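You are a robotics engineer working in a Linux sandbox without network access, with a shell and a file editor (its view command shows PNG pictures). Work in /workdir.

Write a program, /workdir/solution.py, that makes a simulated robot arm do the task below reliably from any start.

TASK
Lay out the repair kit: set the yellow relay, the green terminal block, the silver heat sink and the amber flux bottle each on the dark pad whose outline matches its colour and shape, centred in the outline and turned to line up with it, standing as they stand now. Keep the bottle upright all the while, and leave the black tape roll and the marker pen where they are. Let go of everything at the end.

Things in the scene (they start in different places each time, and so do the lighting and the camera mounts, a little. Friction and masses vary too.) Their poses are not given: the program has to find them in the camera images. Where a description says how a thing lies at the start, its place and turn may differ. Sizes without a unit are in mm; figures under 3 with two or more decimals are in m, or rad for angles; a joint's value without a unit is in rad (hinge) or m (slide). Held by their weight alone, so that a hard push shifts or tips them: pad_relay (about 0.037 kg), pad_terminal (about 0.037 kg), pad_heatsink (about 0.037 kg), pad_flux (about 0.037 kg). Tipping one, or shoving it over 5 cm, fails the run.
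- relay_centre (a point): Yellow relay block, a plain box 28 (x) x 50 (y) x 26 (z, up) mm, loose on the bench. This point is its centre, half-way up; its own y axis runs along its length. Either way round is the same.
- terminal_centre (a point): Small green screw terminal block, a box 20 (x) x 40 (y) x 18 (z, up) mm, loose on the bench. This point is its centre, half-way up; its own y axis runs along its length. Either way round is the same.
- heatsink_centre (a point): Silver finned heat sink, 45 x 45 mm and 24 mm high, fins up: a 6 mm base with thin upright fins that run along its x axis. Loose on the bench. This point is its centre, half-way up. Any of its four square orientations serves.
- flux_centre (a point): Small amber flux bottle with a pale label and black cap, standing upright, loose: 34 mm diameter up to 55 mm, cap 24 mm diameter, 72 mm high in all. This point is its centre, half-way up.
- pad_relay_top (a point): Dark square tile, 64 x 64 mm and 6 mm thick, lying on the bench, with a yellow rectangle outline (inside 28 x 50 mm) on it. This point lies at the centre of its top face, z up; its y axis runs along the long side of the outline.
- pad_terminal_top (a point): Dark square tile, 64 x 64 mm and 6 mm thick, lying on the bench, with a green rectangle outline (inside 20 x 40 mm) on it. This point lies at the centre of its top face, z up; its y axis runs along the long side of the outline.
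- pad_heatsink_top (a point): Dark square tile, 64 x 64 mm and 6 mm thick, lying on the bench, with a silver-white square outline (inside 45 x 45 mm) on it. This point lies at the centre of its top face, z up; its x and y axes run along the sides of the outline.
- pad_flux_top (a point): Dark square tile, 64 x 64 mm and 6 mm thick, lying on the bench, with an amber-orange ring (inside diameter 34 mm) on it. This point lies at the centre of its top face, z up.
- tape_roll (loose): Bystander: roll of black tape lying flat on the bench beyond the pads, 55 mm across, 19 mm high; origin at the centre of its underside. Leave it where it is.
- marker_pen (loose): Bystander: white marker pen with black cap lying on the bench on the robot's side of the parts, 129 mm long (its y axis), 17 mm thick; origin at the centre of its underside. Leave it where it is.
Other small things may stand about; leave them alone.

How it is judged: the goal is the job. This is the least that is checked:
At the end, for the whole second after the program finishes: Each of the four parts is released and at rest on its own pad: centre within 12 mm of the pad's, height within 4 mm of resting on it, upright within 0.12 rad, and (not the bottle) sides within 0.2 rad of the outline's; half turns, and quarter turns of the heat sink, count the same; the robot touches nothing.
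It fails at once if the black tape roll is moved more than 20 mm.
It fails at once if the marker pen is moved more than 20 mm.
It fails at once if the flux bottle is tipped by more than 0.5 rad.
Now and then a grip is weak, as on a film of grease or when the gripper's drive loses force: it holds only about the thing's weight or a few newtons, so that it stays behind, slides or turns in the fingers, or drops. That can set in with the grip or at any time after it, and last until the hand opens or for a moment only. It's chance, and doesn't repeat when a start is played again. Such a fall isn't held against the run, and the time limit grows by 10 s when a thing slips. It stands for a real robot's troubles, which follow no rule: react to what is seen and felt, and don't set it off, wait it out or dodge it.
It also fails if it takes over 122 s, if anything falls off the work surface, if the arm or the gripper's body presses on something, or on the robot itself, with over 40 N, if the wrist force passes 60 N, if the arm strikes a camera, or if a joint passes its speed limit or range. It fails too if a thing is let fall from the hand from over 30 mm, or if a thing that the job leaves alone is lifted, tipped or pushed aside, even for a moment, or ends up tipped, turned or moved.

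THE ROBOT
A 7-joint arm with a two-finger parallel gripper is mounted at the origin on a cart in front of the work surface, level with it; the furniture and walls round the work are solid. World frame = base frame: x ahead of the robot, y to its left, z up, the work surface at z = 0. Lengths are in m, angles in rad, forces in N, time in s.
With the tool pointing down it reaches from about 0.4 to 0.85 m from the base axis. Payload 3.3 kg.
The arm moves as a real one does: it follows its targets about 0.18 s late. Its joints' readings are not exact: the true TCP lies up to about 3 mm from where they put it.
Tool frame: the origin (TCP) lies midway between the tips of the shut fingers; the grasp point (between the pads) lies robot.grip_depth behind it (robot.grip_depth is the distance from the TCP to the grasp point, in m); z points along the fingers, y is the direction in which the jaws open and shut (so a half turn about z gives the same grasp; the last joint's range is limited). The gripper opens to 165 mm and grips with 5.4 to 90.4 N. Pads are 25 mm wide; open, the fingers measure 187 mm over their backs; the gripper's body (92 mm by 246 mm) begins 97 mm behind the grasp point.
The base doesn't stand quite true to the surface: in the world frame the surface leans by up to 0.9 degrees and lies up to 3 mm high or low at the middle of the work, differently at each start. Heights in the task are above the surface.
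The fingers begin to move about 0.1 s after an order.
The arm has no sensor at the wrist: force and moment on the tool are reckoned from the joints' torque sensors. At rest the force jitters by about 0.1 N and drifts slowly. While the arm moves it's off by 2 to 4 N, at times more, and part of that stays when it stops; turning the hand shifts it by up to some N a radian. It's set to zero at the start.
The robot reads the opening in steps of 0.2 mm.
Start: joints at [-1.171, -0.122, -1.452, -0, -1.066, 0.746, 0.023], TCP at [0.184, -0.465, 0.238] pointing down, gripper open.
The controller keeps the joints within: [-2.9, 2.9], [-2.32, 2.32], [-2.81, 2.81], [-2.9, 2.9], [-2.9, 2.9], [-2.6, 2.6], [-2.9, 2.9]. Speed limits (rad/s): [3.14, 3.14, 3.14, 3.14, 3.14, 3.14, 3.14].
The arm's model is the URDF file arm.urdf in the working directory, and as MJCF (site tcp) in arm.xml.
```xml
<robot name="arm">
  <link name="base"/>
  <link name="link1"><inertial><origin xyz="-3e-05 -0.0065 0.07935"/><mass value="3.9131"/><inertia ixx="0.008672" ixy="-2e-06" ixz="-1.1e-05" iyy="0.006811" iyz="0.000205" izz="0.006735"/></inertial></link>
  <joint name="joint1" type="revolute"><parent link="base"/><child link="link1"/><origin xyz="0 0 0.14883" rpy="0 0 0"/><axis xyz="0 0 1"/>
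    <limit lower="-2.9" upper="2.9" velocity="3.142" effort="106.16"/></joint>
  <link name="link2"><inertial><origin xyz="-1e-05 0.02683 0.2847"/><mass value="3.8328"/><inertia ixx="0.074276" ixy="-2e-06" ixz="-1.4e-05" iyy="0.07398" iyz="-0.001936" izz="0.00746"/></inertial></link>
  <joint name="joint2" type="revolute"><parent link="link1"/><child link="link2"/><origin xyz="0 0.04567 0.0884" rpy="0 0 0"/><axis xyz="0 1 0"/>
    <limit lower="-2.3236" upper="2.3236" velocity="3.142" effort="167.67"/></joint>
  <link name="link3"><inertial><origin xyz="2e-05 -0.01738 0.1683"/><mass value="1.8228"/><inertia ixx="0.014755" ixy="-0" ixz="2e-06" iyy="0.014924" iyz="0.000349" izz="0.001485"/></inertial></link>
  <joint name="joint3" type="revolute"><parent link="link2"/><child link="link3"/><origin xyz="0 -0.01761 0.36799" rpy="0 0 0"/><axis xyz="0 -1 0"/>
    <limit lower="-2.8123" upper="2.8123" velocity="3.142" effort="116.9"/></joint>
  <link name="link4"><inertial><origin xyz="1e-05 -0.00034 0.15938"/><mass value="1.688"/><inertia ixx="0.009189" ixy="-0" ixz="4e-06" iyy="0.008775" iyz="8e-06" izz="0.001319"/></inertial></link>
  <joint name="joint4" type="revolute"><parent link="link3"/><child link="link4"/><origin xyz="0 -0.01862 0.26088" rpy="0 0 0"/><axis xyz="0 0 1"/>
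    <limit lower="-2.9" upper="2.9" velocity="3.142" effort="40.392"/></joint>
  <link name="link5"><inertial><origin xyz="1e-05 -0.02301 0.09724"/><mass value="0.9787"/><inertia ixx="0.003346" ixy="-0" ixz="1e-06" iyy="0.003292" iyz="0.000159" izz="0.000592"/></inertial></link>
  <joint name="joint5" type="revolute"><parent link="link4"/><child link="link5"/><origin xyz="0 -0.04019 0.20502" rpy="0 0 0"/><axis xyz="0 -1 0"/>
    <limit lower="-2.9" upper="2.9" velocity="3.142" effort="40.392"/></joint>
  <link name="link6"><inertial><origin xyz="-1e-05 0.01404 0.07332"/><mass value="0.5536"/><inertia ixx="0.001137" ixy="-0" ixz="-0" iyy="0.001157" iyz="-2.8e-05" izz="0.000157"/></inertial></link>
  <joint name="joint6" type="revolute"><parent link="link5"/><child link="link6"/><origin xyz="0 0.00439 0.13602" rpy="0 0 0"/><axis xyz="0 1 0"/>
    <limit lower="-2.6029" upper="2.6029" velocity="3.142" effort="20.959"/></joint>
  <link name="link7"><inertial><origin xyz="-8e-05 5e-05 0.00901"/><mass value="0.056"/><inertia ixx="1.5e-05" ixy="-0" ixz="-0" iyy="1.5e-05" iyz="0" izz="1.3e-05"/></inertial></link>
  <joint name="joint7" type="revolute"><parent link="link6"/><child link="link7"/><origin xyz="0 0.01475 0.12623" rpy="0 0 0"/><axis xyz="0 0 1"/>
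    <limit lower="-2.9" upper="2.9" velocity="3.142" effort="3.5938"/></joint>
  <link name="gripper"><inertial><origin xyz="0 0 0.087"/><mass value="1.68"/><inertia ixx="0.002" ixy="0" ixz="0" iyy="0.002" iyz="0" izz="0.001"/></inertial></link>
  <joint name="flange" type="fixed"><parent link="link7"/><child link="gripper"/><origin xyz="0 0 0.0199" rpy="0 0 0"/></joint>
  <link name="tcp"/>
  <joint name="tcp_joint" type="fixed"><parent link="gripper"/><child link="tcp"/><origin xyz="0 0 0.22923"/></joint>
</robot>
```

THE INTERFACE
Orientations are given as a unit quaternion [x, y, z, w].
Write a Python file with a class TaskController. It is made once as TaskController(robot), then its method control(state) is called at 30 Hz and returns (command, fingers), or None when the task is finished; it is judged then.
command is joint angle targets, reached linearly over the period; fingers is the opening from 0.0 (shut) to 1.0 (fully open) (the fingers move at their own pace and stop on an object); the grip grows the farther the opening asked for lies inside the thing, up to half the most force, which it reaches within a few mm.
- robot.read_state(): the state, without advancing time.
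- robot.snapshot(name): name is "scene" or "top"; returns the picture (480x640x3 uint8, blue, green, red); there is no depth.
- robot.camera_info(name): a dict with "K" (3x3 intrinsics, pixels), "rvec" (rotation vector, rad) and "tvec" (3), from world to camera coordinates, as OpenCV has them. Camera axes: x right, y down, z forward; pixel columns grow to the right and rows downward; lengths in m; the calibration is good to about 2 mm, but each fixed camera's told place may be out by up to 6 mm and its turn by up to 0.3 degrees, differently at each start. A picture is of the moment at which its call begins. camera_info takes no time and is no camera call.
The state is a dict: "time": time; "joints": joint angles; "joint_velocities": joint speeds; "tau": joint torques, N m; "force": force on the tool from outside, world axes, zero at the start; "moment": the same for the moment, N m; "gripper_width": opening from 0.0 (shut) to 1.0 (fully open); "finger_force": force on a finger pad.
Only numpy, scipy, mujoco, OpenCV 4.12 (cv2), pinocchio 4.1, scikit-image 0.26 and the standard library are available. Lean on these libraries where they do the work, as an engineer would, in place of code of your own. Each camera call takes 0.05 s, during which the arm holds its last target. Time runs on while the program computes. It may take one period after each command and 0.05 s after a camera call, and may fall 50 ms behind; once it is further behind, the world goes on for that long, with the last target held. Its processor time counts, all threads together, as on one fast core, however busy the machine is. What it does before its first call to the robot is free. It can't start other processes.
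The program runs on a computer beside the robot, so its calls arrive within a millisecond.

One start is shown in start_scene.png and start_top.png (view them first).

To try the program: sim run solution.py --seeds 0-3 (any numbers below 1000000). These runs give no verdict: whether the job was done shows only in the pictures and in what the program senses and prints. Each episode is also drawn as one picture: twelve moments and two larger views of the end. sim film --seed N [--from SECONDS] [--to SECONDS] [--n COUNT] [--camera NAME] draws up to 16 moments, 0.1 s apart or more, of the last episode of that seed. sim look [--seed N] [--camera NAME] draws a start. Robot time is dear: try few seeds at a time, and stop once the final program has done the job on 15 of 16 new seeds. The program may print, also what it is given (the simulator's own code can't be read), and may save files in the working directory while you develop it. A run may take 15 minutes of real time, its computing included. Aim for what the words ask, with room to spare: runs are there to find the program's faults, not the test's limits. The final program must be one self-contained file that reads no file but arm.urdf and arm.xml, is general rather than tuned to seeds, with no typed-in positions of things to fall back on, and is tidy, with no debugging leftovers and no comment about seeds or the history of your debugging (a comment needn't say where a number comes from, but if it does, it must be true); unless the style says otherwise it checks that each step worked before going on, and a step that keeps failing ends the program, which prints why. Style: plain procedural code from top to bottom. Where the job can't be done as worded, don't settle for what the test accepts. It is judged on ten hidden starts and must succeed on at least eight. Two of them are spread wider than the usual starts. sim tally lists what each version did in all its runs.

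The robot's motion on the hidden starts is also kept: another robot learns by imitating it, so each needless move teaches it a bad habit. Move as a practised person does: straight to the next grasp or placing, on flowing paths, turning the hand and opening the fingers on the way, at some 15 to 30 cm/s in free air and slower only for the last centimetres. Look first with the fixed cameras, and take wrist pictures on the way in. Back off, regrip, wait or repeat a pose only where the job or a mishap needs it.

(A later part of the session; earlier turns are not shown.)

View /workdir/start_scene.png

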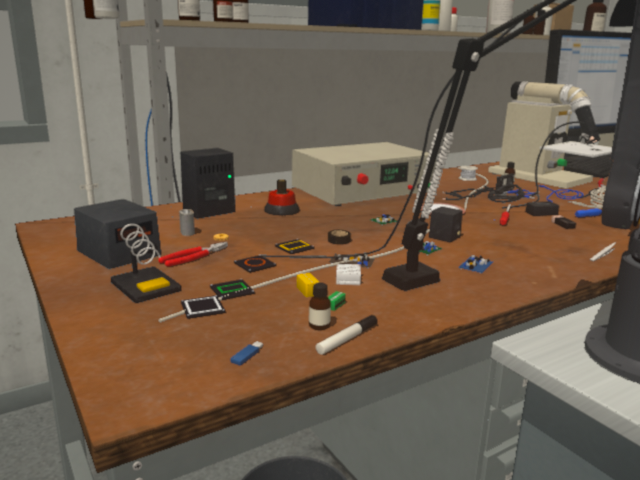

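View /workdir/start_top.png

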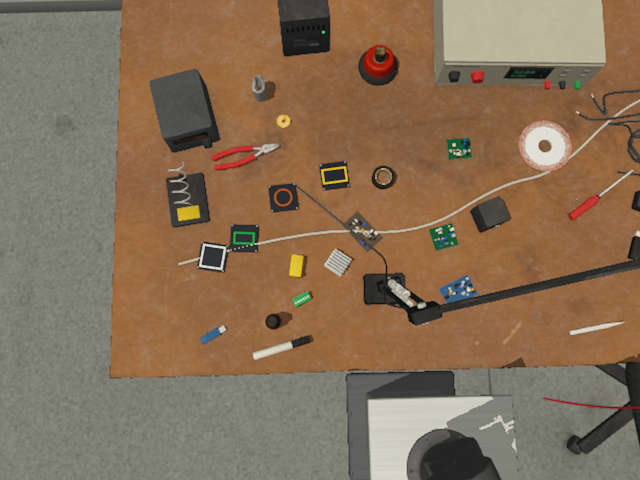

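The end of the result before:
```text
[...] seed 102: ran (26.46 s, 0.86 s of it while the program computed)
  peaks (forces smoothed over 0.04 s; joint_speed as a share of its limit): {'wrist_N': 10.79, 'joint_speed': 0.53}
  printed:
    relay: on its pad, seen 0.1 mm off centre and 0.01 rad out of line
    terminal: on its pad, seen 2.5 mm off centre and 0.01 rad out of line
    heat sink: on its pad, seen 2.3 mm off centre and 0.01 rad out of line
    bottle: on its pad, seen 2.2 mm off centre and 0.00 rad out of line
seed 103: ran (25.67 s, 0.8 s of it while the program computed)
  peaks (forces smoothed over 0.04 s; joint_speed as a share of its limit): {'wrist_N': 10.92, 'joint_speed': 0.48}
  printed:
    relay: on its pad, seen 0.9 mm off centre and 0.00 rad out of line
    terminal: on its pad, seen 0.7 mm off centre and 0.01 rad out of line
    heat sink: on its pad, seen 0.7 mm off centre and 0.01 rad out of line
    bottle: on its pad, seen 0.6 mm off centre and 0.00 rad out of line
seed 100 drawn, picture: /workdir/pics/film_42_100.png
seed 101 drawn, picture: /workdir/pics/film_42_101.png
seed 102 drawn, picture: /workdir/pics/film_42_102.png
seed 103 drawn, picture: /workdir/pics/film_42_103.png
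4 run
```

```bash
cd /workdir && md5sum solution.py && wc -l solution.py && ls pics | tail -8 && sim run solution.py --seeds 104-107
```

```text
a192547336102de8b0db76ab257ecdae  solution.py
950 solution.py
look_2.png
look_3.png
o0.png
o12.png
o18.png
o6.png
part_0_0.png
part_1_10.png
seed 104: ran (26.88 s, 0.85 s of it while the program computed)
  peaks (forces smoothed over 0.04 s; joint_speed as a share of its limit): {'wrist_N': 8.17, 'joint_speed': 0.57}
  printed:
    7.9 s, heat sink: no touch felt on the pad
    relay: on its pad, seen 2.7 mm off centre and 0.01 rad out of line
    terminal: on its pad, seen 3.1 mm off centre and 0.03 rad out of line
    heat sink: on its pad, seen 1.0 mm off centre and 0.00 rad out of line
    bottle: on its pad, seen 2.4 mm off centre and 0.00 rad out of line
seed 105: ran (26.68 s, 0.82 s of it while the program computed)
  peaks (forces smoothed over 0.04 s; joint_speed as a share of its limit): {'wrist_N': 10.01, 'joint_speed': 0.49}
  printed:
    relay: on its pad, seen 1.8 mm off centre and 0.00 rad out of line
    terminal: on its pad, seen 1.6 mm off centre and 0.03 rad out of line
    heat sink: on its pad, seen 1.9 mm off centre and 0.02 rad out of line
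    bottle: on its pad, seen 2.4 mm off centre and 0.00 rad out of line
seed 106: ran (26.47 s, 0.88 s of it while the program computed)
  peaks (forces smoothed over 0.04 s; joint_speed as a share of its limit): {'wrist_N': 7.92, 'joint_speed': 0.5}
  printed:
    relay: on its pad, seen 1.5 mm off centre and 0.01 rad out of line
    terminal: on its pad, seen 4.7 mm off centre and 0.04 rad out of line
    heat sink: on its pad, seen 2.1 mm off centre and 0.01 rad out of line
    bottle: on its pad, seen 2.9 mm off centre and 0.00 rad out of line
seed 107: ran (29.86 s, 0.84 s of it while the program computed)
  peaks (forces smoothed over 0.04 s; joint_speed as a share of its limit): {'wrist_N': 9.97, 'joint_speed': 0.48}
  printed:
    15.8 s, bottle: it stayed behind as the hand rose
    relay: on its pad, seen 1.2 mm off centre and 0.01 rad out of line
    terminal: on its pad, seen 0.9 mm off centre and 0.00 rad out of line
    heat sink: on its pad, seen 1.0 mm off centre and 0.02 rad out of line
    bottle: on its pad, seen 1.5 mm off centre and 0.00 rad out of line
seed 104 drawn, picture: /workdir/pics/film_46_104.png
seed 105 drawn, picture: /workdir/pics/film_46_105.png
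seed 106 drawn, picture: /workdir/pics/film_46_106.png
seed 107 drawn, picture: /workdir/pics/film_46_107.png
4 run
```

```bash
cd /workdir && cat solution.py | sed -n 1,480p
```

```bash
cd /workdir && cat solution.py | sed -n 481,950p
```

View /workdir/pics/film_46_104.png

```text
"""Lay out the repair kit: set four parts on their matching pads.

The parts and pads are found in the top picture. On the way in, both cameras are
calibrated against the robot's own hand, which also gives the height of the bench.
Each part is then gripped, carried low and set down by touch. At the end, and after a
drop, the hand draws back and both cameras check where everything is.

A hand pose is (x, y, z, yaw, lean): the TCP with the tool pointing down, the turn of
the hand (the jaws close along y at yaw 0) and the angle of joint 6, which fixes the
arm's redundancy. A thing's pose is (x, y, yaw).
"""
import itertools
from types import SimpleNamespace

import cv2
import mujoco
import numpy as np
from scipy.interpolate import BSpline
from scipy.ndimage import binary_opening, convolve1d, map_coordinates
from scipy.optimize import least_squares
from skimage.morphology import remove_small_holes

cv2.setNumThreads(1)

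# ---------------------------------------------------------------- the job

# period: the turn after which a part is the same again (None if it is round).
# grip_z: height of the fingertips above the part's underside. It is high enough that a
# part which slips in travel falls clear of the fingers; the bottle hangs upright by its cap.
PARTS = {
    "relay": dict(size=(0.028, 0.050, 0.026), colour="yellow", period=np.pi, grip_z=0.009),
    "terminal": dict(size=(0.020, 0.040, 0.018), colour="green", period=np.pi, grip_z=0.006),
    "heat sink": dict(size=(0.045, 0.045, 0.024), colour="pale", period=np.pi / 2, grip_z=0.008),
    "bottle": dict(size=(0.034, 0.034, 0.072), colour="amber", period=None, grip_z=0.059),
}
BOTTLE_CAP, BOTTLE_SHOULDER, BOTTLE_LABEL = 0.024, 0.055, (0.009, 0.036)
PAD_SIDE, PAD_HEIGHT, OUTLINE = 0.064, 0.006, 0.004

# The part of the bench that is searched, and the size of a cell of its map.
X_RANGE, Y_RANGE, CELL = (0.21, 0.84), (-0.06, 0.66), 0.002
STAMP_REACH = 25     # cells
PARTS_MIN_Y = 0.04   # the parts are not looked for beyond the lamp
BENCH_COLOUR = np.array([0.39, 0.63, 1.0])   # blue, green, red
CLUTTER_HEIGHT = 0.020
MIN_SCORE = 0.3
TRIES = 4
LEFT_BEHIND, DROPPED = "it stayed behind as the hand rose", "it slipped out of the fingers"
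# A part seen further out than this is moved again. One that fell into place has only the
# cameras to vouch for it, so it must be seen closer to the middle than one that was set down.
SET_DOWN_TOLERANCE, FALLEN_TOLERANCE, TURN_TOLERANCE = 0.007, 0.004, 0.1

# Fixed furniture beside the work, as capsules (end, end, radius).
FURNITURE = [
    ((0.392, 0.095, 0.000), (0.392, 0.135, 0.000), 0.040),   # lamp foot
    ((0.390, 0.113, 0.020), (0.390, 0.113, 0.110), 0.028),   # lamp post
    ((0.390, 0.113, 0.110), (0.315, 0.092, 0.410), 0.038),   # lamp column
    ((0.315, 0.092, 0.420), (0.390, -0.250, 0.480), 0.030),  # lamp boom
    ((0.585, 0.560, 0.000), (0.640, 0.570, 0.000), 0.042),   # soldering stand
    ((0.595, 0.560, 0.055), (0.660, 0.563, 0.095), 0.028),   # its coil
]

# ---------------------------------------------------------------- the robot

DT = 1 / 30
STROKE = 0.165
FINGER_WIDTH, FINGER_THICKNESS = 0.025, 0.011
# The hand's housing as the cameras see it: half sizes, corner radius, heights above the TCP.
HOUSING_HALF, HOUSING_CORNER, HOUSING_Z = (0.0277, 0.1223), 0.015, (0.1257, 0.2283)
CAMERA_MOUNT = ((0.047, 0, 0.128), (0.020, 0.018, 0.022))   # centre and half sizes

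CRUISE, BOTTLE_CRUISE, CLIMB, LAND, CREEP = 0.26, 0.19, 0.13, 0.055, 0.014   # m/s
TURN_RATE, FINGER_RATE = 1.7, 0.07   # rad/s, m/s
WRIST_LIMIT = 2.7     # for joint 7 at the ends of a move
NEAREST_REACH = 0.16  # from the base axis
MARGIN = 0.012        # room wanted around the hand and its load
JAW_GAP = 0.008       # room on each side of a part between the open fingers
SQUEEZE = 0.0015      # how far inside a part the fingers are ordered
HOLD_FORCE, EMPTY_FORCE = 10.0, 1.0   # N on a finger
TOUCH_FORCE, BUMP_FORCE = 4.0, 7.0   # N on the tool: where contact is due, and anywhere else
WIDTH_TOLERANCE = 0.004
HOVER, OVERTRAVEL = 0.003, 0.009   # the target creeps from this far above a pad to this far below
HAND_LIFT, LOAD_LIFT = 0.034, 0.028   # least height over a grip at which the hand travels

# The way from the start to the work leads between the robot's base and the lamp.
GATE = np.array([(0.17, -0.17, 0.25, -0.3, 0.6), (0.17, 0.21, 0.23, 0.0, 0.3)])
# With the hand here, the arm hides none of the work from either camera.
LOOKOUT_XY, LOOKOUT_Z = np.array([0.11, 0.36]), 0.22

MODEL = mujoco.MjModel.from_xml_path("arm.xml")
DATA = mujoco.MjData(MODEL)
LINKS = MODEL.body_pos[1:]
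SHOULDER_Z = LINKS[0, 2] + LINKS[1, 2]
UPPER_ARM, FOREARM, WRIST = LINKS[2, 2], LINKS[3, 2] + LINKS[4, 2], LINKS[5, 2]
TOOL = LINKS[6, 2] + LINKS[7, 2] + MODEL.site("tcp").pos[2]
SIDE_OFFSET = LINKS[:, 1].sum()


class Stop(Exception):
    """A step has failed for good."""


def wrap(angle, period=2 * np.pi):
    return (angle + period / 2) % period - period / 2


def turn(yaw):
    return np.array([[np.cos(yaw), -np.sin(yaw)], [np.sin(yaw), np.cos(yaw)]])


def tcp_frame(joints):
    DATA.qpos[:] = joints
    mujoco.mj_kinematics(MODEL, DATA)
    return DATA.site("tcp").xpos.copy(), DATA.site("tcp").xmat.reshape(3, 3).copy()


def joints_for(pose):
    """With joint 4 at zero the arm is planar, so the joints follow in closed form."""
    x, y, z, yaw, lean = pose
    reach = np.sqrt(x * x + y * y - SIDE_OFFSET ** 2)
    swing = np.arctan2(y, x) - np.arctan2(SIDE_OFFSET, reach)
    out = reach - WRIST * np.sin(lean)
    up = z + TOOL + WRIST * np.cos(lean) - SHOULDER_Z
    cosine = (out ** 2 + up ** 2 - UPPER_ARM ** 2 - FOREARM ** 2) / (2 * UPPER_ARM * FOREARM)
    if cosine > 0.99:
        raise Stop(f"({x:.2f}, {y:.2f}) is out of reach")
    elbow = np.arccos(cosine)
    shoulder = np.arctan2(out, up) - np.arctan2(FOREARM * np.sin(elbow), UPPER_ARM + FOREARM * cosine)
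    return np.array([swing, shoulder, -elbow, 0, shoulder + elbow + lean - np.pi, lean, swing - yaw])


def hand_pose(xy, z, yaw):
    """The wrist stands upright near the base and leans far out: both keep it above the lamp."""
    return np.r_[xy, z, yaw, np.interp(np.hypot(*xy), (0.52, 0.74), (0.1, 0.7))]


# ---------------------------------------------------------------- cameras

def told_camera(info):
    return SimpleNamespace(K=info["K"], R=cv2.Rodrigues(info["rvec"])[0], t=np.ravel(info["tvec"]))


def corrected(camera, error):
    rotation = cv2.Rodrigues(error[:3])[0]
    return SimpleNamespace(K=camera.K, R=rotation @ camera.R, t=rotation @ (camera.t + error[3:]))


def project(camera, points):
    rays = (points @ camera.R.T + camera.t) @ camera.K.T
    return rays[..., :2] / rays[..., 2:]


def bench_z(bench, xy):
    """bench is (height, slope along x, slope along y) at the middle of the searched area."""
    return bench[0] + (xy - np.mean([X_RANGE, Y_RANGE], axis=1)) @ bench[1:]


def back_project(camera, pixels, bench, heights):
    """The points seen at the pixels, given their heights above the bench."""
    eye = -camera.R.T @ camera.t
    rays = np.c_[pixels, np.ones(len(pixels))] @ np.linalg.inv(camera.K).T @ camera.R
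    along = (bench_z(bench, eye[:2]) + heights - eye[2]) / (rays[:, 2] - rays[:, :2] @ bench[1:])
    return eye + along[:, None] * rays


def bench_map(picture, camera, z):
    """The picture as seen square on at height z; rows run along y and columns along x."""
    cell_to_world = np.array([[CELL, 0, X_RANGE[0]], [0, CELL, Y_RANGE[0]], [0, 0, z], [0, 0, 1]])
    size = round(np.ptp(X_RANGE) / CELL), round(np.ptp(Y_RANGE) / CELL)
    return cv2.warpPerspective(picture, camera.K @ np.c_[camera.R, camera.t] @ cell_to_world, size,
                               flags=cv2.INTER_LINEAR | cv2.WARP_INVERSE_MAP)


def cell_xy(cells):
    return np.array([X_RANGE[0], Y_RANGE[0]]) + CELL * np.asarray(cells)


def colour_masks(picture):
    """How much each pixel has of each colour, once the picture is balanced on the bench's brown."""
    sample = np.ascontiguousarray(picture[::4, ::4])
    hue, saturation, _ = cv2.split(cv2.cvtColor(sample, cv2.COLOR_BGR2HSV))
    brown = np.median(sample[(hue < 26) & (saturation > 90)], axis=0)
    picture = picture * (BENCH_COLOUR / brown).astype(np.float32)
    hue, saturation, value = cv2.split(cv2.cvtColor(picture, cv2.COLOR_BGR2HSV))
    blue, _, red = cv2.split(picture)
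    coloured, warm = saturation > 0.3, (red - blue > 0.22) & (hue < 36)
    green = coloured & (hue >= 96) & (hue < 180) & (value > 0.4)
    masks = dict(yellow=(saturation > 0.4) & (hue >= 38) & (hue < 84) & (value > 0.5),
                 green=green * np.minimum(value / 0.85, 1),   # circuit boards are a duller green
                 pale=~coloured * np.clip((value - 0.5) / 0.2, 0, 1),   # in the arm's shadow too
                 amber=warm & coloured,
                 dark=(value < 0.33) | (red - blue < 0.22) & (value < 0.7) & ~green,
                 clutter=(hue < 10) | (hue >= 36) | (saturation < 0.42) | (value < 0.25),
                 redness=red, blueness=blue)
    return {colour: mask.astype(np.float32) for colour, mask in masks.items()}


# ---------------------------------------------------------------- finding things

def outline_of(width, length, is_round):
    if is_round:
        angles = np.arange(16) * np.pi / 8
        return np.c_[np.cos(angles), np.sin(angles)] * width / 2
    return np.array([(1, 1), (-1, 1), (-1, -1), (1, -1)]) * (width / 2, length / 2)


def new_things(name):
    """A part and its pad. layers are the (outline, bottom, top) prisms they look like, solids
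    the (outline, top) prisms they fill, and mark_z the height of the point that is tracked."""
    spec = PARTS[name]
    width, length, height = spec["size"]
    is_round = spec["period"] is None
    body = outline_of(width, length, is_round)
    layers, solids = [(body, 0, height)], [(body, height)]
    if name == "heat sink":
        # Its thin fins make it look a little smaller than it is.
        layers = [(outline_of(width - 0.002, length - 0.002, False), 0, height - 0.002)]
    if name == "bottle":
        cap = outline_of(BOTTLE_CAP, BOTTLE_CAP, True)
        low, high = BOTTLE_LABEL
        layers = [(body, 0, low), (body, low, high), (body, high, 0.047), (cap, 0.052, height)]
        solids = [(body, BOTTLE_SHOULDER), (cap, height)]
    tile = outline_of(PAD_SIDE, PAD_SIDE, False)
    band = outline_of(width + 2 * OUTLINE, length + 2 * OUTLINE, is_round)
    pad = SimpleNamespace(name=f"{name}'s pad", is_pad=True, size=(PAD_SIDE, PAD_SIDE, PAD_HEIGHT),
                          colour=spec["colour"], period=spec["period"] or np.pi / 2,
                          layers=[(tile, 0, PAD_HEIGHT)] + [(flat, PAD_HEIGHT, PAD_HEIGHT) for flat in (band, body)],
                          solids=[(tile, PAD_HEIGHT)], mark_z=PAD_HEIGHT, pose=None, base=0.0)
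    part = SimpleNamespace(name=name, is_pad=False, layers=layers, solids=solids, mark_z=0.7 * height,
                           pose=None, base=0.0, pad=pad, tries=0, set_down=False, **spec)
    return part, pad


def stamp(outline, yaw, grow=0.0):
    """An outline, grown and turned, as a patch of the bench map."""
    corners = outline * (1 + grow / np.abs(outline).max(axis=0)) @ turn(yaw).T / CELL + STAMP_REACH
    patch = np.zeros((2 * STAMP_REACH + 1,) * 2, np.uint8)
    cv2.fillConvexPoly(patch, np.round(corners * 16).astype(np.int32), 1, shift=4)
    return patch.astype(np.float32)


def contrast(mask, inside, outside=None):
    """For every place on the map: the share of inside that the mask fills, less that of outside."""
    kernel = inside / inside.sum() - (0 if outside is None else outside / outside.sum())
    return cv2.filter2D(mask, -1, kernel, borderType=cv2.BORDER_REPLICATE)


def search(world, masks, thing, allowed):
    """The best score (up to 1) for the thing's colours on the bench map, and the pose that has it."""
    x, y, w, h = cv2.boundingRect(allowed)
    left, top = max(x - STAMP_REACH, 0), max(y - STAMP_REACH, 0)
    window = np.s_[top:y + h + STAMP_REACH, left:x + w + STAMP_REACH]

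    def mapped(name, colour, z):
        return bench_map(masks[name][colour], world.cameras[name], world.bench[0] + z)[window]

    own = mapped("top", thing.colour if thing.period else "redness", thing.mark_z)
    best = (-np.inf, None)
    for yaw in np.arange(0, thing.period or 0.1, np.pi / 10):
        outline = thing.layers[0][0]
        inside, around = stamp(outline, yaw, -0.001), stamp(outline, yaw, 0.012) - stamp(outline, yaw, 0.004)
        if thing.is_pad:
            band, inner = (stamp(layer[0], yaw, -0.001) for layer in thing.layers[1:])
            score = contrast(own, band - inner, np.maximum(inside - band, 0) + 3 * inner)
        elif thing.period:
            score = contrast(own, inside, around)
        else:
            # From above the bottle is only a dark spot; from the side it is dark over a pale label.
            spot = (contrast(1 - own, inside) + contrast(own, around, inside)) / 2
            label = contrast(mapped("scene", "blueness", 0.024) - mapped("scene", "blueness", 0.040), inside)
            score = np.sqrt(spot.clip(0) * label.clip(0, 0.4) / 0.4)
        _, peak, _, cell = cv2.minMaxLoc(score, allowed[window])
        if peak > best[0]:
            best = (peak, np.r_[cell_xy(np.add(cell, (left, top))), yaw])
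    return best


def faces(world, camera, thing, pose):
    """The thing's faces in a picture, as convex polygons in the order they cover each other."""
    floor = bench_z(world.bench, pose[:2]) + thing.base
    polygons = []
    for outline, bottom, top in thing.layers:
        xy = pose[:2] + outline @ turn(pose[2]).T
        rings = [project(camera, np.c_[xy, np.full(len(xy), floor + z)]) for z in (bottom, top)]
        if top > bottom and not thing.is_pad:
            polygons.append(np.vstack(rings))
        if thing.period is not None or top == thing.size[2]:
            polygons.append(np.vstack(rings) if thing.is_pad and top > bottom else rings[1])
    return polygons


def coverage(polygon, pixels):
    """How much of each pixel a convex polygon covers, with soft edges."""
    corners = polygon[cv2.convexHull(polygon.astype(np.float32), returnPoints=False)[:, 0]]
    edges = np.roll(corners, -1, axis=0) - corners
    normals = edges[:, ::-1] * (1, -1) / np.linalg.norm(edges, axis=1, keepdims=True)
    outside = (normals @ pixels.T - (normals * corners).sum(axis=1)[:, None]).max(axis=0)
    return 0.5 - 0.5 * np.tanh(outside / 0.8)


def drawn(thing, polygons, pixels):
    """The coverage of each of a thing's colours; a pad's outline is a band on one dark tile."""
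    covers = [coverage(polygon, pixels) for polygon in polygons]
    return [covers[0], covers[1] - covers[2]] if thing.is_pad else covers


def comparison(world, name, picture, thing, poses):
    """A function of the thing's pose: how the picture around the given poses differs from a drawing
    of it among its neighbours. The faces' colours are solved for, so the lighting does not matter."""
    camera = world.cameras[name]
    extent = np.vstack([polygon for pose in poses for polygon in faces(world, camera, thing, pose)])
    x, y, w, h = cv2.boundingRect(extent.astype(np.float32))
    columns, rows = np.meshgrid(np.arange(x - 5, x + w + 5).clip(0, 639), np.arange(y - 5, y + h + 5).clip(0, 479))
    pixels = np.c_[columns.ravel(), rows.ravel()].astype(float)
    seen = picture[rows.ravel(), columns.ravel()].astype(float)

    def nearness(is_pad, pose):
        return not is_pad, -np.linalg.norm(camera.R @ np.r_[pose[:2], 0] + camera.t)

    others = [other for other in world.things if other.pose is not None and other is not thing]
    behind, before = [np.ones(len(pixels))], []
    for other in sorted(others, key=lambda other: nearness(other.is_pad, other.pose)):
        polygons = faces(world, camera, other, other.pose)
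        corners = np.vstack(polygons)
        if (corners.max(axis=0) > pixels[0]).all() and (corners.min(axis=0) < pixels[-1]).all():
            is_before = nearness(other.is_pad, other.pose) > nearness(thing.is_pad, poses[0])
            (before if is_before else behind).extend(drawn(other, polygons, pixels))

    def difference(pose):
        shown = np.array(behind + drawn(thing, faces(world, camera, thing, pose), pixels) + before)
        shown[:-1] *= np.cumprod(1 - shown[:0:-1], axis=0)[::-1]
        colours = np.linalg.solve(shown @ shown.T + 1e-3 * np.eye(len(shown)), shown @ seen)
        return (shown.T @ colours - seen).ravel()

    return difference


def fit(world, pictures, thing, starts):
    """The pose, refined from the best of the starts, at which the thing best matches the pictures.
    Its turn can only be told from above."""
    differences = [comparison(world, name, picture, thing, starts) for name, picture in pictures.items()]
    units = np.diag([0.001, 0.001, 0.04])[:3 if thing.period and "top" in pictures else 2]
    results = []
    for start in starts:
        # The unknowns start at 100 units, which makes the solver's relative steps a tenth of a unit.
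        solved = least_squares(lambda x: np.concatenate([f(start + (x - 100) @ units) for f in differences]),
                               np.full(len(units), 100.0), method="lm", diff_step=1e-3, xtol=3e-4, ftol=1e-4,
                               max_nfev=60)
        results.append((solved.cost, start + (solved.x - 100) @ units))
    return min(results, key=lambda result: result[0])[1]


def cell_of(xy):
    return tuple(np.round((np.asarray(xy[:2]) - cell_xy((0, 0))) / CELL).astype(int))


def open_bench(world):
    """The cells of the bench map on which the furniture neither stands nor is seen from above."""
    free = np.ones_like(bench_map(np.zeros((2, 2), np.uint8), world.cameras["top"], 0))
    for *ends, radius in FURNITURE:
        seen = back_project(world.cameras["top"], project(world.cameras["top"], np.array(ends)), world.bench, 0)
        cv2.line(free, cell_of(seen[0]), cell_of(seen[1]), 0, round(2 * radius / CELL))
    return free


def mark_pixel(world, name, thing, pose):
    z = bench_z(world.bench, pose[:2]) + thing.base + thing.mark_z
    return project(world.cameras[name], np.r_[pose[:2], z])


def set_pose(world, thing, pose):
    """Note where a thing is. Its pixel in the top picture is kept, as that outlasts a calibration."""
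    thing.pose = pose.copy()
    thing.base = 0.0 if thing.is_pad else support(world, pose)
    thing.pixel = mark_pixel(world, "top", thing, pose)


def scene_pixel(world, picture, thing):
    """Where the thing's mark is seen in a scene picture."""
    return mark_pixel(world, "scene", thing, fit(world, {"scene": picture}, thing, [thing.pose]))


def aim_scene_camera(world, masks, things):
    """Turn the scene camera's model so that the things found from above fall on their colours."""
    camera = world.cameras["scene"]
    agreement = 0
    for thing in things:
        drawing = np.zeros((480, 640), np.float32)
        polygon = np.round(faces(world, camera, thing, thing.pose)[0]).astype(np.int32)
        cv2.fillConvexPoly(drawing, cv2.convexHull(polygon), 1)
        x, y, w, h = cv2.boundingRect(polygon)
        window = cv2.getRectSubPix(masks["dark" if thing.is_pad else thing.colour], (w + 40, h + 40),
                                   (x + (w - 1) / 2, y + (h - 1) / 2))
        agreement = agreement + cv2.matchTemplate(window, drawing[y:y + h, x:x + w], cv2.TM_CCORR)
    right, down = np.array(cv2.minMaxLoc(agreement)[3]) - 20
    world.errors["scene"][:2] += np.array([-down, right]) / camera.K[0, 0]
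    world.cameras["scene"] = corrected(world.told["scene"], world.errors["scene"])


def survey(world):
    """Find the pads, the parts and whatever else lies about, with the arm out of the way."""
    pictures = {name: world.robot.snapshot(name) for name in world.cameras}
    masks = {name: colour_masks(picture) for name, picture in pictures.items()}
    allowed = open_bench(world)
    for thing in world.things:
        if not thing.is_pad:
            allowed[:cell_of((0, PARTS_MIN_Y))[1]] = 0
        if thing.period is None:
            aim_scene_camera(world, masks["scene"], [t for t in world.things if t.pose is not None])
        score, rough = search(world, masks, thing, allowed)
        if score < MIN_SCORE:
            raise Stop(f"cannot find the {thing.name}")
        set_pose(world, thing, fit(world, {"top": pictures["top"]}, thing, [rough]))
        cv2.circle(allowed, cell_of(thing.pose), round((min(thing.size[:2]) / 2 + 0.014) / CELL), 0, -1)
    world.stereo = [(thing.pixel, scene_pixel(world, pictures["scene"], thing), thing.mark_z) for thing in world.things]

    camera = world.cameras["top"]
    clutter = (bench_map(masks["top"]["clutter"], camera, 0) > 0.5) * open_bench(world)
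    for thing in world.things:
        seen = back_project(camera, np.vstack(faces(world, camera, thing, thing.pose)), world.bench, 0)
        cv2.fillConvexPoly(clutter, cv2.convexHull(np.int32([cell_of(point) for point in seen])), 0)
    # Rings count as solid; flat cables do not count.
    clutter = binary_opening(remove_small_holes(clutter > 0, max_size=400), np.ones((5, 5)))
    xy = cell_xy(np.argwhere(clutter[::3, ::3].T) * 3)
    world.clutter_pixels = project(camera, np.c_[xy, np.zeros(len(xy))])


def look_again(world):
    """Find everything anew from the lookout, each thing near where it was last known to be:
    a part may have been dropped, and may have shoved a pad."""
    pictures = {name: world.robot.snapshot(name) for name in world.cameras}
    masks = {name: colour_masks(picture) for name, picture in pictures.items()}
    free = open_bench(world)
    for thing in reversed(world.things):
        astray = not thing.is_pad and thing.tries > 0 and not thing.set_down
        near = cv2.circle(np.zeros_like(free), cell_of(thing.pose), round((0.12 if astray else 0.035) / CELL), 1, -1)
        score, rough = search(world, masks, thing, near & free if astray else near)
        starts = [rough, thing.pose] if np.hypot(*(rough - thing.pose)[:2]) < 0.04 else [rough]
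        if score < MIN_SCORE:
            if not thing.is_pad:
                raise Stop(f"cannot see the {thing.name} standing any more")
            starts = [thing.pose]   # its part covers it
        set_pose(world, thing, fit(world, pictures, thing, starts))
    # Once more, now that each part's neighbours and what it stands on are known.
    for part in world.parts:
        set_pose(world, part, fit(world, pictures, part, [part.pose]))


def still_there(world, part):
    """Whether the scene camera, which sees under the hand, finds the part where it was."""
    seen = scene_pixel(world, world.robot.snapshot("scene"), part)
    return np.linalg.norm(seen - mark_pixel(world, "scene", part, part.pose)) < 2.5


def support(world, pose):
    """The height above the bench of what a part at this pose stands on."""
    pads = [part.pad.pose for part in world.parts]
    return PAD_HEIGHT * any(np.abs((pose - pad)[:2] @ turn(pad[2])).max() < PAD_SIDE / 2 for pad in pads)


def misfit(part):
    """How far a part is from the middle of its outline, and how far out of line with it."""
    offset = part.pose - part.pad.pose
    return np.hypot(*offset[:2]), abs(wrap(offset[2], part.period)) if part.period else 0.0


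def is_placed(part):
    distance, angle = misfit(part)
    return distance < (SET_DOWN_TOLERANCE if part.set_down else FALLEN_TOLERANCE) and angle < TURN_TOLERANCE


# ---------------------------------------------------------------- calibration

def housing_outline(camera, joints, side_on):
    """Points along the outline of the hand's housing, with their outward normals in the picture."""
    angles = (np.arange(4)[:, None] + np.linspace(0, 1, 4)).ravel() * np.pi / 2
    centres = np.repeat(outline_of(2, 2, False), 4, axis=0) * (np.array(HOUSING_HALF) - HOUSING_CORNER)
    ring = centres + HOUSING_CORNER * np.c_[np.cos(angles), np.sin(angles)]
    position, rotation = tcp_frame(joints)
    corners = position + np.vstack([np.c_[ring, np.full(16, -z)] for z in HOUSING_Z]) @ rotation.T
    pixels = project(camera, corners)
```

```text
    hull = cv2.convexHull(pixels.astype(np.float32), returnPoints=False)[:, 0]
    edges = list(zip(hull, np.roll(hull, -1)))
    if side_on:
        # From the side it is the dark walls that stand out, so their upper edge replaces the lid's far edge.
        edges = [e for e in edges if min(e) < 16] + [(j + 16, i + 16) for i, j in edges if max(i, j) < 16]
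    points, normals = [], []
    for i, j in edges:
        along = pixels[j] - pixels[i]
        length = np.linalg.norm(along)
        for part_way in np.arange(1, length, 3) / length:
            points.append(corners[i] + part_way * (corners[j] - corners[i]))
            normals.append((along[1] / length, -along[0] / length))
    return np.array(points), np.array(normals)


def sight_hand(world, name):
    """Take a picture and note where the edges of the hand's housing lie in it."""
    joints = world.robot.read_state()["joints"]
    picture = world.robot.snapshot(name).astype(np.float32)
    points, normals = housing_outline(world.cameras[name], joints, side_on=name == "scene")
    pixels = project(world.cameras[name], points)
    # The housing is darker than the wall behind it and greyer than the bench below it.
    backdrop = picture[..., 1] if name == "scene" else (picture[..., 2] - picture[..., 0]) / 2
    slopes = [cv2.Scharr(backdrop, -1, *axis, scale=1 / 32) for axis in ((1, 0), (0, 1))]

    def edge_strength(places, order):
        return sum(map_coordinates(slope, places[..., ::-1].transpose(2, 0, 1), order=order) * normal
                   for slope, normal in zip(slopes, normals.T))

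    reach = 4 if world.sightings[name] else 14
    shifts = np.mgrid[-reach:reach + 1, -reach:reach + 1].reshape(2, -1).T
    pixels = pixels + shifts[edge_strength(pixels + shifts[:, None], 0).clip(-3, 12).sum(axis=1).argmax()]
    steps = np.linspace(-2, 2, 17)
    strength = edge_strength(pixels + steps[:, None, None] * normals, 1)
    peak = strength.max(axis=0)
    found = (peak > 6) & (np.maximum(strength[0], strength[-1]) < 0.7 * peak)
    weights = (strength - 0.6 * peak).clip(1e-9)
    pixels = pixels + (steps @ weights / weights.sum(axis=0))[:, None] * normals
    if found.sum() >= 15:
        world.sightings[name].append(np.c_[points, normals, pixels][found])


def calibrate(world):
    """Solve for the errors of both cameras and the lie of the bench, then update all positions."""
    spread = np.r_[np.tile([0.0025] * 3 + [0.0035] * 3, 2), 0.003, 0.008, 0.008]
    from_top, from_side, heights = map(np.array, zip(*world.stereo))
    edges = {name: np.vstack(seen) for name, seen in world.sightings.items() if seen}

    def unpack(scaled):
        top, scene, bench = np.split(scaled * spread, [6, 12])
        errors = dict(top=top, scene=scene)
        return errors, {name: corrected(world.told[name], errors[name]) for name in errors}, bench

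    def residuals(scaled):
        _, cameras, bench = unpack(scaled)
        marks = back_project(cameras["top"], from_top, bench, heights)
        terms = [scaled, np.arcsinh((project(cameras["scene"], marks) - from_side).ravel() / 0.7)]
        for name, seen in edges.items():
            gaps = ((project(cameras[name], seen[:, :3]) - seen[:, 5:]) * seen[:, 3:5]).sum(axis=1)
            terms.append(0.25 * np.arcsinh(gaps / 0.5))
        return np.concatenate(terms)

    start = np.r_[world.errors["top"], world.errors["scene"], world.bench] / spread
    solved = least_squares(residuals, start, ftol=1e-3, max_nfev=12).x
    world.errors, world.cameras, world.bench = unpack(solved)
    for thing in world.things:
        thing.pose[:2] = back_project(world.cameras["top"], thing.pixel[None], world.bench,
                                      thing.base + thing.mark_z)[0, :2]


# ---------------------------------------------------------------- planning

def obstacles(world, ignored=()):
    """Everything the hand has to miss, as spheres (x, y, z, radius); low things by their tops."""
    clutter = back_project(world.cameras["top"], world.clutter_pixels, world.bench, 0)
    spheres = [np.c_[clutter + (0, 0, CLUTTER_HEIGHT), np.zeros(len(clutter))]]
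    for a, b, radius in FURNITURE:
        centres = np.linspace(a, b, 2 + int(np.linalg.norm(np.subtract(a, b)) / 0.02))
        spheres.append(np.c_[centres, np.full(len(centres), radius)])
    for thing in world.things:
        if any(thing is other for other in ignored):
            continue
        for outline, top in thing.solids:
            rim = np.linspace(outline, np.roll(outline, 1, axis=0), 32 // len(outline), endpoint=False).reshape(-1, 2)
            xy = thing.pose[:2] + rim @ turn(thing.pose[2]).T
            spheres.append(np.c_[xy, bench_z(world.bench, xy) + thing.base + top, np.zeros(len(xy))])
    return np.vstack(spheres)


def clearance(poses, openings, spheres, load=None):
    """The distance from the hand and its load to the nearest sphere, for each of the poses."""
    reach = spheres[:, 3:] + np.where(spheres[:, 2:3] + spheres[:, 3:] > 0.08, 0.15, 0.08)
    near = (spheres[:, :2] > poses[:, :2].min(axis=0) - reach) & (spheres[:, :2] < poses[:, :2].max(axis=0) + reach)
    spheres = spheres[near.all(axis=1)]
    dx, dy, z = (spheres[None, :, :3] - poses[:, None, :3]).transpose(2, 0, 1)
    cos, sin = np.cos(poses[:, 3:4]), np.sin(poses[:, 3:4])
    x, y = cos * dx + sin * dy, np.abs(cos * dy - sin * dx)
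    finger_y = (np.reshape(openings, (-1, 1)) + FINGER_THICKNESS) / 2
    boxes = [((0, finger_y, 0.055), (FINGER_WIDTH / 2, FINGER_THICKNESS / 2, 0.055)),
             ((0, 0, 0.17), (*HOUSING_HALF, 0.0615)), CAMERA_MOUNT] + ([load] if load else [])
    nearest = np.ones(len(poses))
    for centre, half in boxes:
        gaps = [np.abs(at - c) - h for at, c, h in zip((x, y, z), centre, half)]
        distance = np.sqrt(sum(np.maximum(gap, 0) ** 2 for gap in gaps)) + np.minimum(np.max(gaps, axis=0), 0)
        nearest = np.minimum(nearest, (distance - spheres[:, 3]).min(axis=1, initial=1))
    return nearest


def timed(poses, speeds):
    """One pose per period along a polyline, with the corners and the changes of speed rounded."""
    steps = np.diff(poses, axis=0)
    durations = np.maximum(np.linalg.norm(steps[:, :3], axis=1) / speeds, np.abs(steps[:, 3]) / TURN_RATE)
    times = np.r_[0, np.cumsum(durations)]
    window = np.hanning(15)[1:-1]
    ticks = np.arange(-5, times[-1] / DT + 7) * DT
    path = np.column_stack([np.interp(ticks, times, column) for column in poses.T])
    return convolve1d(path, window / window.sum(), axis=0, mode="nearest")


def route(start, goal, openings, spheres, lifts, speed=CRUISE, load=None, via=()):
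    """The shortest and lowest flowing path that keeps clear: up by the first lift, across, and
    down by the second. Returns its poses, the opening of the fingers at each, and its shortfall:
    how much less room than wanted it leaves."""
    up = np.array([0, 0, 1.0, 0, 0])
    at_ends = clearance(np.array([start, goal]), openings, spheres, load)
    # More height at either end, a bend to one side, and turning the hand late or early.
    heights = (0, 0.02, 0.065)
    options = list(itertools.product(heights, heights, (0, 0.06, -0.06), [0.5]))
    options += itertools.product([0.02], [0.02], (0.12, -0.12, 0.22, -0.22), (0.5, 0, 1))
    best = None
    for rise, fall, bend, turned in sorted(options, key=lambda o: o[0] + o[1] + 0.6 * abs(o[2])):
        controls = [start + (lifts[0] + rise) * up, *via, goal + (lifts[1] + fall) * up]
        leg = controls[-1] - controls[-2]
        middle = controls[-2] + leg * (0.5, 0.5, 0.5, turned, 0.5)
        middle[:2] += bend * np.array([-leg[1], leg[0]]) / max(np.hypot(*leg[:2]), 0.1)
        controls.insert(-1, middle)
        knots = np.r_[0, 0, np.linspace(0, 1, len(controls) - 1), 1, 1]
        across = BSpline(knots, np.array(controls), 2)(np.linspace(0, 1, 25))
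        path = timed(np.vstack([start, across, goal + min(lifts[1], 0.012) * up, goal]),
                     np.r_[CLIMB, np.full(24, speed), CLIMB, LAND])
        from_start, to_goal = (np.linalg.norm(path[:, :2] - end[:2], axis=1) for end in (start, goal))
        risen = np.maximum.accumulate((path[:, 2] > start[2] + 0.7 * lifts[0] - 1e-4) | (from_start > 0.02))
        widths = np.where(risen, openings[1], openings[0])
        wanted = np.minimum(MARGIN, np.minimum(at_ends[0] + 0.2 * from_start, at_ends[1] + 0.2 * to_goal))
        shortfall = (wanted[::2] - clearance(path[::2], widths[::2], spheres, load)).max()
        wrist = np.abs(np.arctan2(path[:, 1], path[:, 0]) - path[:, 3]).max()
        if wrist > WRIST_LIMIT + 0.15 or np.hypot(path[:, 0], path[:, 1]).min() < NEAREST_REACH:
            shortfall = 1.0
        if best is None or shortfall < best.shortfall:
            best = SimpleNamespace(poses=path, openings=widths, shortfall=shortfall)
        if shortfall < 0.002:
            break
    return best


def checked(way):
    if way.shortfall > MARGIN:
        raise Stop(f"no clear way to ({way.poses[-1, 0]:.2f}, {way.poses[-1, 1]:.2f})")
    return way


def before_gate(world):
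    return world.hand[1] < GATE[0, 1]


def way_to_part(world, part, grip):
    spheres = obstacles(world)
    goal, openings = grasp_pose(world, part, grip.pick), (world.opening, grip.width + 2 * JAW_GAP)
    if before_gate(world):
        return route(world.hand, goal, openings, spheres, (0, HAND_LIFT + 0.012), via=GATE)
    # Only a hand that is down among the things has to rise first.
    hemmed_in = clearance(world.hand[None], world.opening, spheres)[0] < MARGIN
    return route(world.hand, goal, openings, spheres, (HAND_LIFT * hemmed_in, HAND_LIFT))


def way_to_pad(world, part, grip, start):
    """The way of the hand that grips the part at start; it ends with the part just above its pad."""
    # The jaws centre the part between them, but not along them.
    along = (part.pose[:2] - start[:2]) @ turn(grip.pick)[:, 0]
    height = start[2] - bench_z(world.bench, part.pose[:2]) - part.base
    xy = part.pad.pose[:2] - along * turn(grip.place)[:, 0]
    goal = hand_pose(xy, bench_z(world.bench, xy) + PAD_HEIGHT + height + HOVER, grip.place)
    return route(start, goal, (grip.width, grip.width), obstacles(world, [part, part.pad]),
                 (LOAD_LIFT, LOAD_LIFT - PAD_HEIGHT - HOVER), CRUISE if part.period else BOTTLE_CRUISE, grip.load)


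def grasp_pose(world, part, yaw):
    """Where the hand grips the part; the fingertips stay above any pad beside it."""
    beside_pad = any(np.hypot(*(part.pose - other.pad.pose)[:2]) < 0.07 for other in world.parts)
    z = max(part.base + part.grip_z, beside_pad * (PAD_HEIGHT + 0.003))
    return hand_pose(part.pose[:2], bench_z(world.bench, part.pose[:2]) + z, yaw)


def load_box(part, along, across):
    """The part in the hand, as a box (centre, half sizes) that reaches up between the fingers."""
    return (0, 0, 0.05 - part.grip_z), (along / 2, across / 2, 0.05)


def choose_grip(world, part):
    """The turns of the hand for picking and placing that need the least turning and leave room."""
    def usable(yaws, thing):
        return yaws[np.abs(np.arctan2(thing.pose[1], thing.pose[0]) - yaws) < WRIST_LIMIT]

    def penalty(shortfall):
        return (np.maximum(shortfall, 0) / 0.005) ** 2

    def cramp(poses, width):
        return penalty(MARGIN - clearance(np.array(poses), width + 2 * JAW_GAP, spheres))

    hand_yaw = GATE[-1, 3] if before_gate(world) else world.hand[3]
    spheres = obstacles(world, [part, part.pad])
    place_z = bench_z(world.bench, part.pad.pose[:2]) + PAD_HEIGHT + part.grip_z
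    width, length, _ = part.size
    if part.period is None:
        anyhow = hand_yaw + np.arange(-12, 13) * np.pi / 9
        ways = [(BOTTLE_CAP, load_box(part, width, width), anyhow, anyhow, 0.0)]
    else:
        halves, alike = np.arange(-4, 5) * np.pi, np.arange(-8, 9) * part.period
        ways = [(across, load_box(part, along, across), part.pose[2] + twist + halves,
                 part.pad.pose[2] + twist + alike, 2.0 * (across > along))
                for across, along, twist in ((width, length, np.pi / 2), (length, width, 0.0))]
    grips = []
    for across, load, picks, places, awkward in ways:
        picks, places = usable(picks, part), usable(places, part.pad)
        at_pick = cramp([grasp_pose(world, part, yaw) for yaw in picks], across)
        at_place = cramp([hand_pose(part.pad.pose[:2], place_z, yaw) for yaw in places], across)
        for (pick, a), (place, b) in itertools.product(zip(picks, at_pick), zip(places, at_place)):
            cost = abs(pick - hand_yaw) + 1.1 * abs(place - pick) + awkward + a + b
            grips.append(SimpleNamespace(cost=cost, width=across, load=load, pick=pick, place=place))
    best = None
    for grip in sorted(grips, key=lambda grip: grip.cost)[:8]:
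        if best and grip.cost >= best.cost:
            break
        way = way_to_part(world, part, grip)
        onward = way_to_pad(world, part, grip, way.poses[-1])
        grip.cost += penalty(way.shortfall - 0.002) + penalty(onward.shortfall - 0.002)
        if best is None or grip.cost < best.cost:
            best = grip
    return best


def choose_order(world, parts, start):
    """The order with the shortest way in which no pad is blocked and few loads pass another part."""
    def cost(order):
        places = {part.name: part.pose[:2] for part in world.parts}
        total, hand = 0.0, start
        for part in order:
            line = np.linspace(places.pop(part.name), part.pad.pose[:2], 12)
            total += np.hypot(*(line[0] - hand))
            for name, place in places.items():
                gaps = np.linalg.norm(line - place, axis=1)
                if gaps.min() < 0.065:
                    total += 0.3 if "bottle" in (name, part.name) else 0.1
                if gaps[-1] < 0.055:
                    total += 10
            places[part.name] = hand = line[-1]
        return total

    return min(itertools.permutations(parts), key=cost)


# ---------------------------------------------------------------- moving

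def command(world, pose=None, opening=None):
    """The next command; what is not given stays as it was."""
    if pose is not None:
        world.hand = pose
    if opening is not None:
        world.opening = opening
    return joints_for(world.hand), float(np.clip(world.opening / STROKE, 0, 1))


def jaw_width(world):
    return world.state["gripper_width"] * STROKE


def pushed_up(world):
    """The upward force on the tool, reckoned from its level a moment ago, since the reading drifts."""
    return world.forces[-1] - np.median(world.forces[-14:-3] or world.forces)


def settle(world, tolerance):
    """Hold the target until the arm has caught up with it."""
    for _ in range(15):
        if np.linalg.norm(tcp_frame(world.state["joints"])[0] - world.hand[:3]) < tolerance:
            return
        yield command(world)


def yield_to_contact(world):
    """Stop where the arm is, so that it does not press any further."""
    return command(world, np.r_[tcp_frame(world.state["joints"])[0], world.hand[3:]])


def go_to_lookout(world):
    """Draw the hand back, out of the cameras' way."""
    swing = np.arctan2(LOOKOUT_XY[1], LOOKOUT_XY[0])
    goal = hand_pose(LOOKOUT_XY, LOOKOUT_Z, np.clip(world.hand[3], swing - WRIST_LIMIT, swing + WRIST_LIMIT))
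    way = route(world.hand, goal, (world.opening, world.opening), obstacles(world), (HAND_LIFT, 0))
    for pose in checked(way).poses:
        yield command(world, pose)
    yield from settle(world, 0.01)


def reach_for(world, part, grip):
    """Bring the open fingers down around the part. The first time, the cameras are calibrated
    on the way in and the end of the path is corrected. False if the fingers meet something."""
    first = before_gate(world)
    way = checked(way_to_part(world, part, grip))
    path = way.poses
    for step in range(len(path)):
        to_go = len(path) - step
        if first and to_go == 32:
            sight_hand(world, "scene")
        if first and to_go == 27:
            sight_hand(world, "top")
        if first and to_go == 25:
            calibrate(world)
            blend = 0.5 - 0.5 * np.cos(np.pi * np.minimum(np.arange(to_go) / 10, 1))
            path[step:] += blend[:, None] * (grasp_pose(world, part, grip.pick) - path[-1])
        if to_go < 15 and pushed_up(world) > BUMP_FORCE:
            yield yield_to_contact(world)
            return False
        yield command(world, path[step], way.openings[step])
    yield from settle(world, 0.004)
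    return True


def close_on(world, width):
    """Close the fingers gently on something of about the given width. While they close, the
    hand stands still, which is a good moment to refine the calibration."""
    while world.opening > width - SQUEEZE:
        yield command(world, opening=max(world.opening - FINGER_RATE * DT, width - SQUEEZE))
    for name in world.cameras:
        sight_hand(world, name)
        yield command(world)
    calibrate(world)
    for _ in range(12):
        yield command(world, opening=jaw_width(world) - SQUEEZE)
        if world.state["finger_force"] > HOLD_FORCE or jaw_width(world) < width - WIDTH_TOLERANCE:
            return


def pick_up(world, part, grip):
    """Grip the part between the open fingers. Returns what went wrong, if anything."""
    for _ in range(2):
        yield from close_on(world, grip.width)
        if abs(jaw_width(world) - grip.width) > WIDTH_TOLERANCE:
            return "the fingers did not find it"
        if world.state["finger_force"] > HOLD_FORCE:
            if part.period and abs(jaw_width(world) - part.size[2]) < 0.0008:
                yield from let_go(world, grip.width)
                raise Stop(f"the {part.name} lies on its side and cannot be stood up")
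            return None
        report(world, part, "the grip is weak")
        yield from let_go(world, grip.width)
    return "no firm grip"


def carry(world, part, grip):
    """Carry the gripped part to its pad and lower it until it touches. Returns what went
    wrong, if anything."""
    width = jaw_width(world)
    origin = world.hand
    path = checked(way_to_pad(world, part, grip, origin)).poses
    # From just above the pad the hand creeps down until it feels it.
    goal = path[-1].copy()
    creep = np.arange(0, HOVER + OVERTRAVEL, CREEP * DT)
    path = np.vstack([path, np.tile(goal, (len(creep) - 5, 1))])
    path[-len(creep):, 2] -= creep
    untouched, last_felt = 0, origin
    for pose in path:
        where = tcp_frame(world.state["joints"])[0]
        force = world.state["finger_force"]
        # If the grip fades the fingers close further: they either hold again or find nothing.
        # While they feel nothing the hand sinks no lower, as the part may be standing under it.
        if force < HOLD_FORCE:
            world.opening = width - 2 * WIDTH_TOLERANCE
        untouched = untouched + 1 if force < EMPTY_FORCE else 0
        if untouched == 0:
            last_felt = where
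        if 0 < untouched < 9:
            pose[2] = max(pose[2], where[2] + 0.002)
        if jaw_width(world) < width - WIDTH_TOLERANCE:
            yield command(world, pose)
            if np.hypot(*(last_felt[:2] - origin[:2])) < 0.006:
                return LEFT_BEHIND
            set_pose(world, part, np.r_[last_felt[:2], part.pose[2] + pose[3] - grip.pick])
            return DROPPED
        # A part that has slid down in the fingers lands early.
        limit = TOUCH_FORCE if where[2] < goal[2] + HOVER else BUMP_FORCE
        if np.hypot(*(pose - goal)[:2]) < 0.004 and pushed_up(world) > limit:
            break
        yield command(world, pose)
    else:
        report(world, part, "no touch felt on the pad")
    yield yield_to_contact(world)
    set_pose(world, part, part.pad.pose)
    return None


def let_go(world, width):
    """Open the fingers and wait until they are off the part."""
    for _ in range(30):
        yield command(world, opening=width + 2 * JAW_GAP)
        if jaw_width(world) > width + JAW_GAP:
            return
    raise Stop("the fingers do not open")


def report(world, part, trouble):
    print(f"{world.state['time']:.1f} s, {part.name}: {trouble}")


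def transfer(world, part):
    """Move a part to its pad. False if a mishap calls for a fresh look from above."""
    while part.tries < TRIES:
        part.tries += 1
        grip = choose_grip(world, part)
        if not (yield from reach_for(world, part, grip)):
            report(world, part, "the fingers met something on the way down")
            return False
        trouble = (yield from pick_up(world, part, grip)) or (yield from carry(world, part, grip))
        part.set_down = not trouble
        # Over a dropped part the fingers stay as they are until the hand has risen.
        if trouble != DROPPED:
            yield from let_go(world, grip.width)
        if not trouble:
            return True
        report(world, part, trouble)
        if trouble != LEFT_BEHIND or not still_there(world, part):
            return False
    raise Stop(f"the {part.name} is not on its pad after {TRIES} tries")


def lay_out_kit(world):
    """The whole job: each round moves the parts that are not seen on their pads."""
    survey(world)
    while waiting := [part for part in world.parts if not is_placed(part)]:
        for part in choose_order(world, waiting, GATE[-1, :2] if before_gate(world) else world.hand[:2]):
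            if not (yield from transfer(world, part)):
                break
        yield from go_to_lookout(world)
        look_again(world)
    for part in world.parts:
        distance, angle = misfit(part)
        print(f"{part.name}: on its pad, seen {1000 * distance:.1f} mm off centre and {angle:.2f} rad out of line")


class TaskController:
    def __init__(self, robot):
        parts, pads = map(list, zip(*map(new_things, PARTS)))
        told = {name: told_camera(robot.camera_info(name)) for name in ("top", "scene")}
        joints = robot.read_state()["joints"]
        position, _ = tcp_frame(joints)
        self.world = SimpleNamespace(
            robot=robot, state=None, forces=[], parts=parts, things=pads + parts,
            told=told, cameras=dict(told), errors={name: np.zeros(6) for name in told}, bench=np.zeros(3),
            sightings={name: [] for name in told}, stereo=None, clutter_pixels=None,
            hand=np.r_[position, joints[0] - joints[6], joints[5]], opening=STROKE)
        self.steps = lay_out_kit(self.world)

    def control(self, state):
        self.world.state = state
        self.world.forces.append(state["force"][2])
        try:
            return next(self.steps, None)
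        except Stop as reason:
            print(f"Stopped: {reason}")
            return None
```

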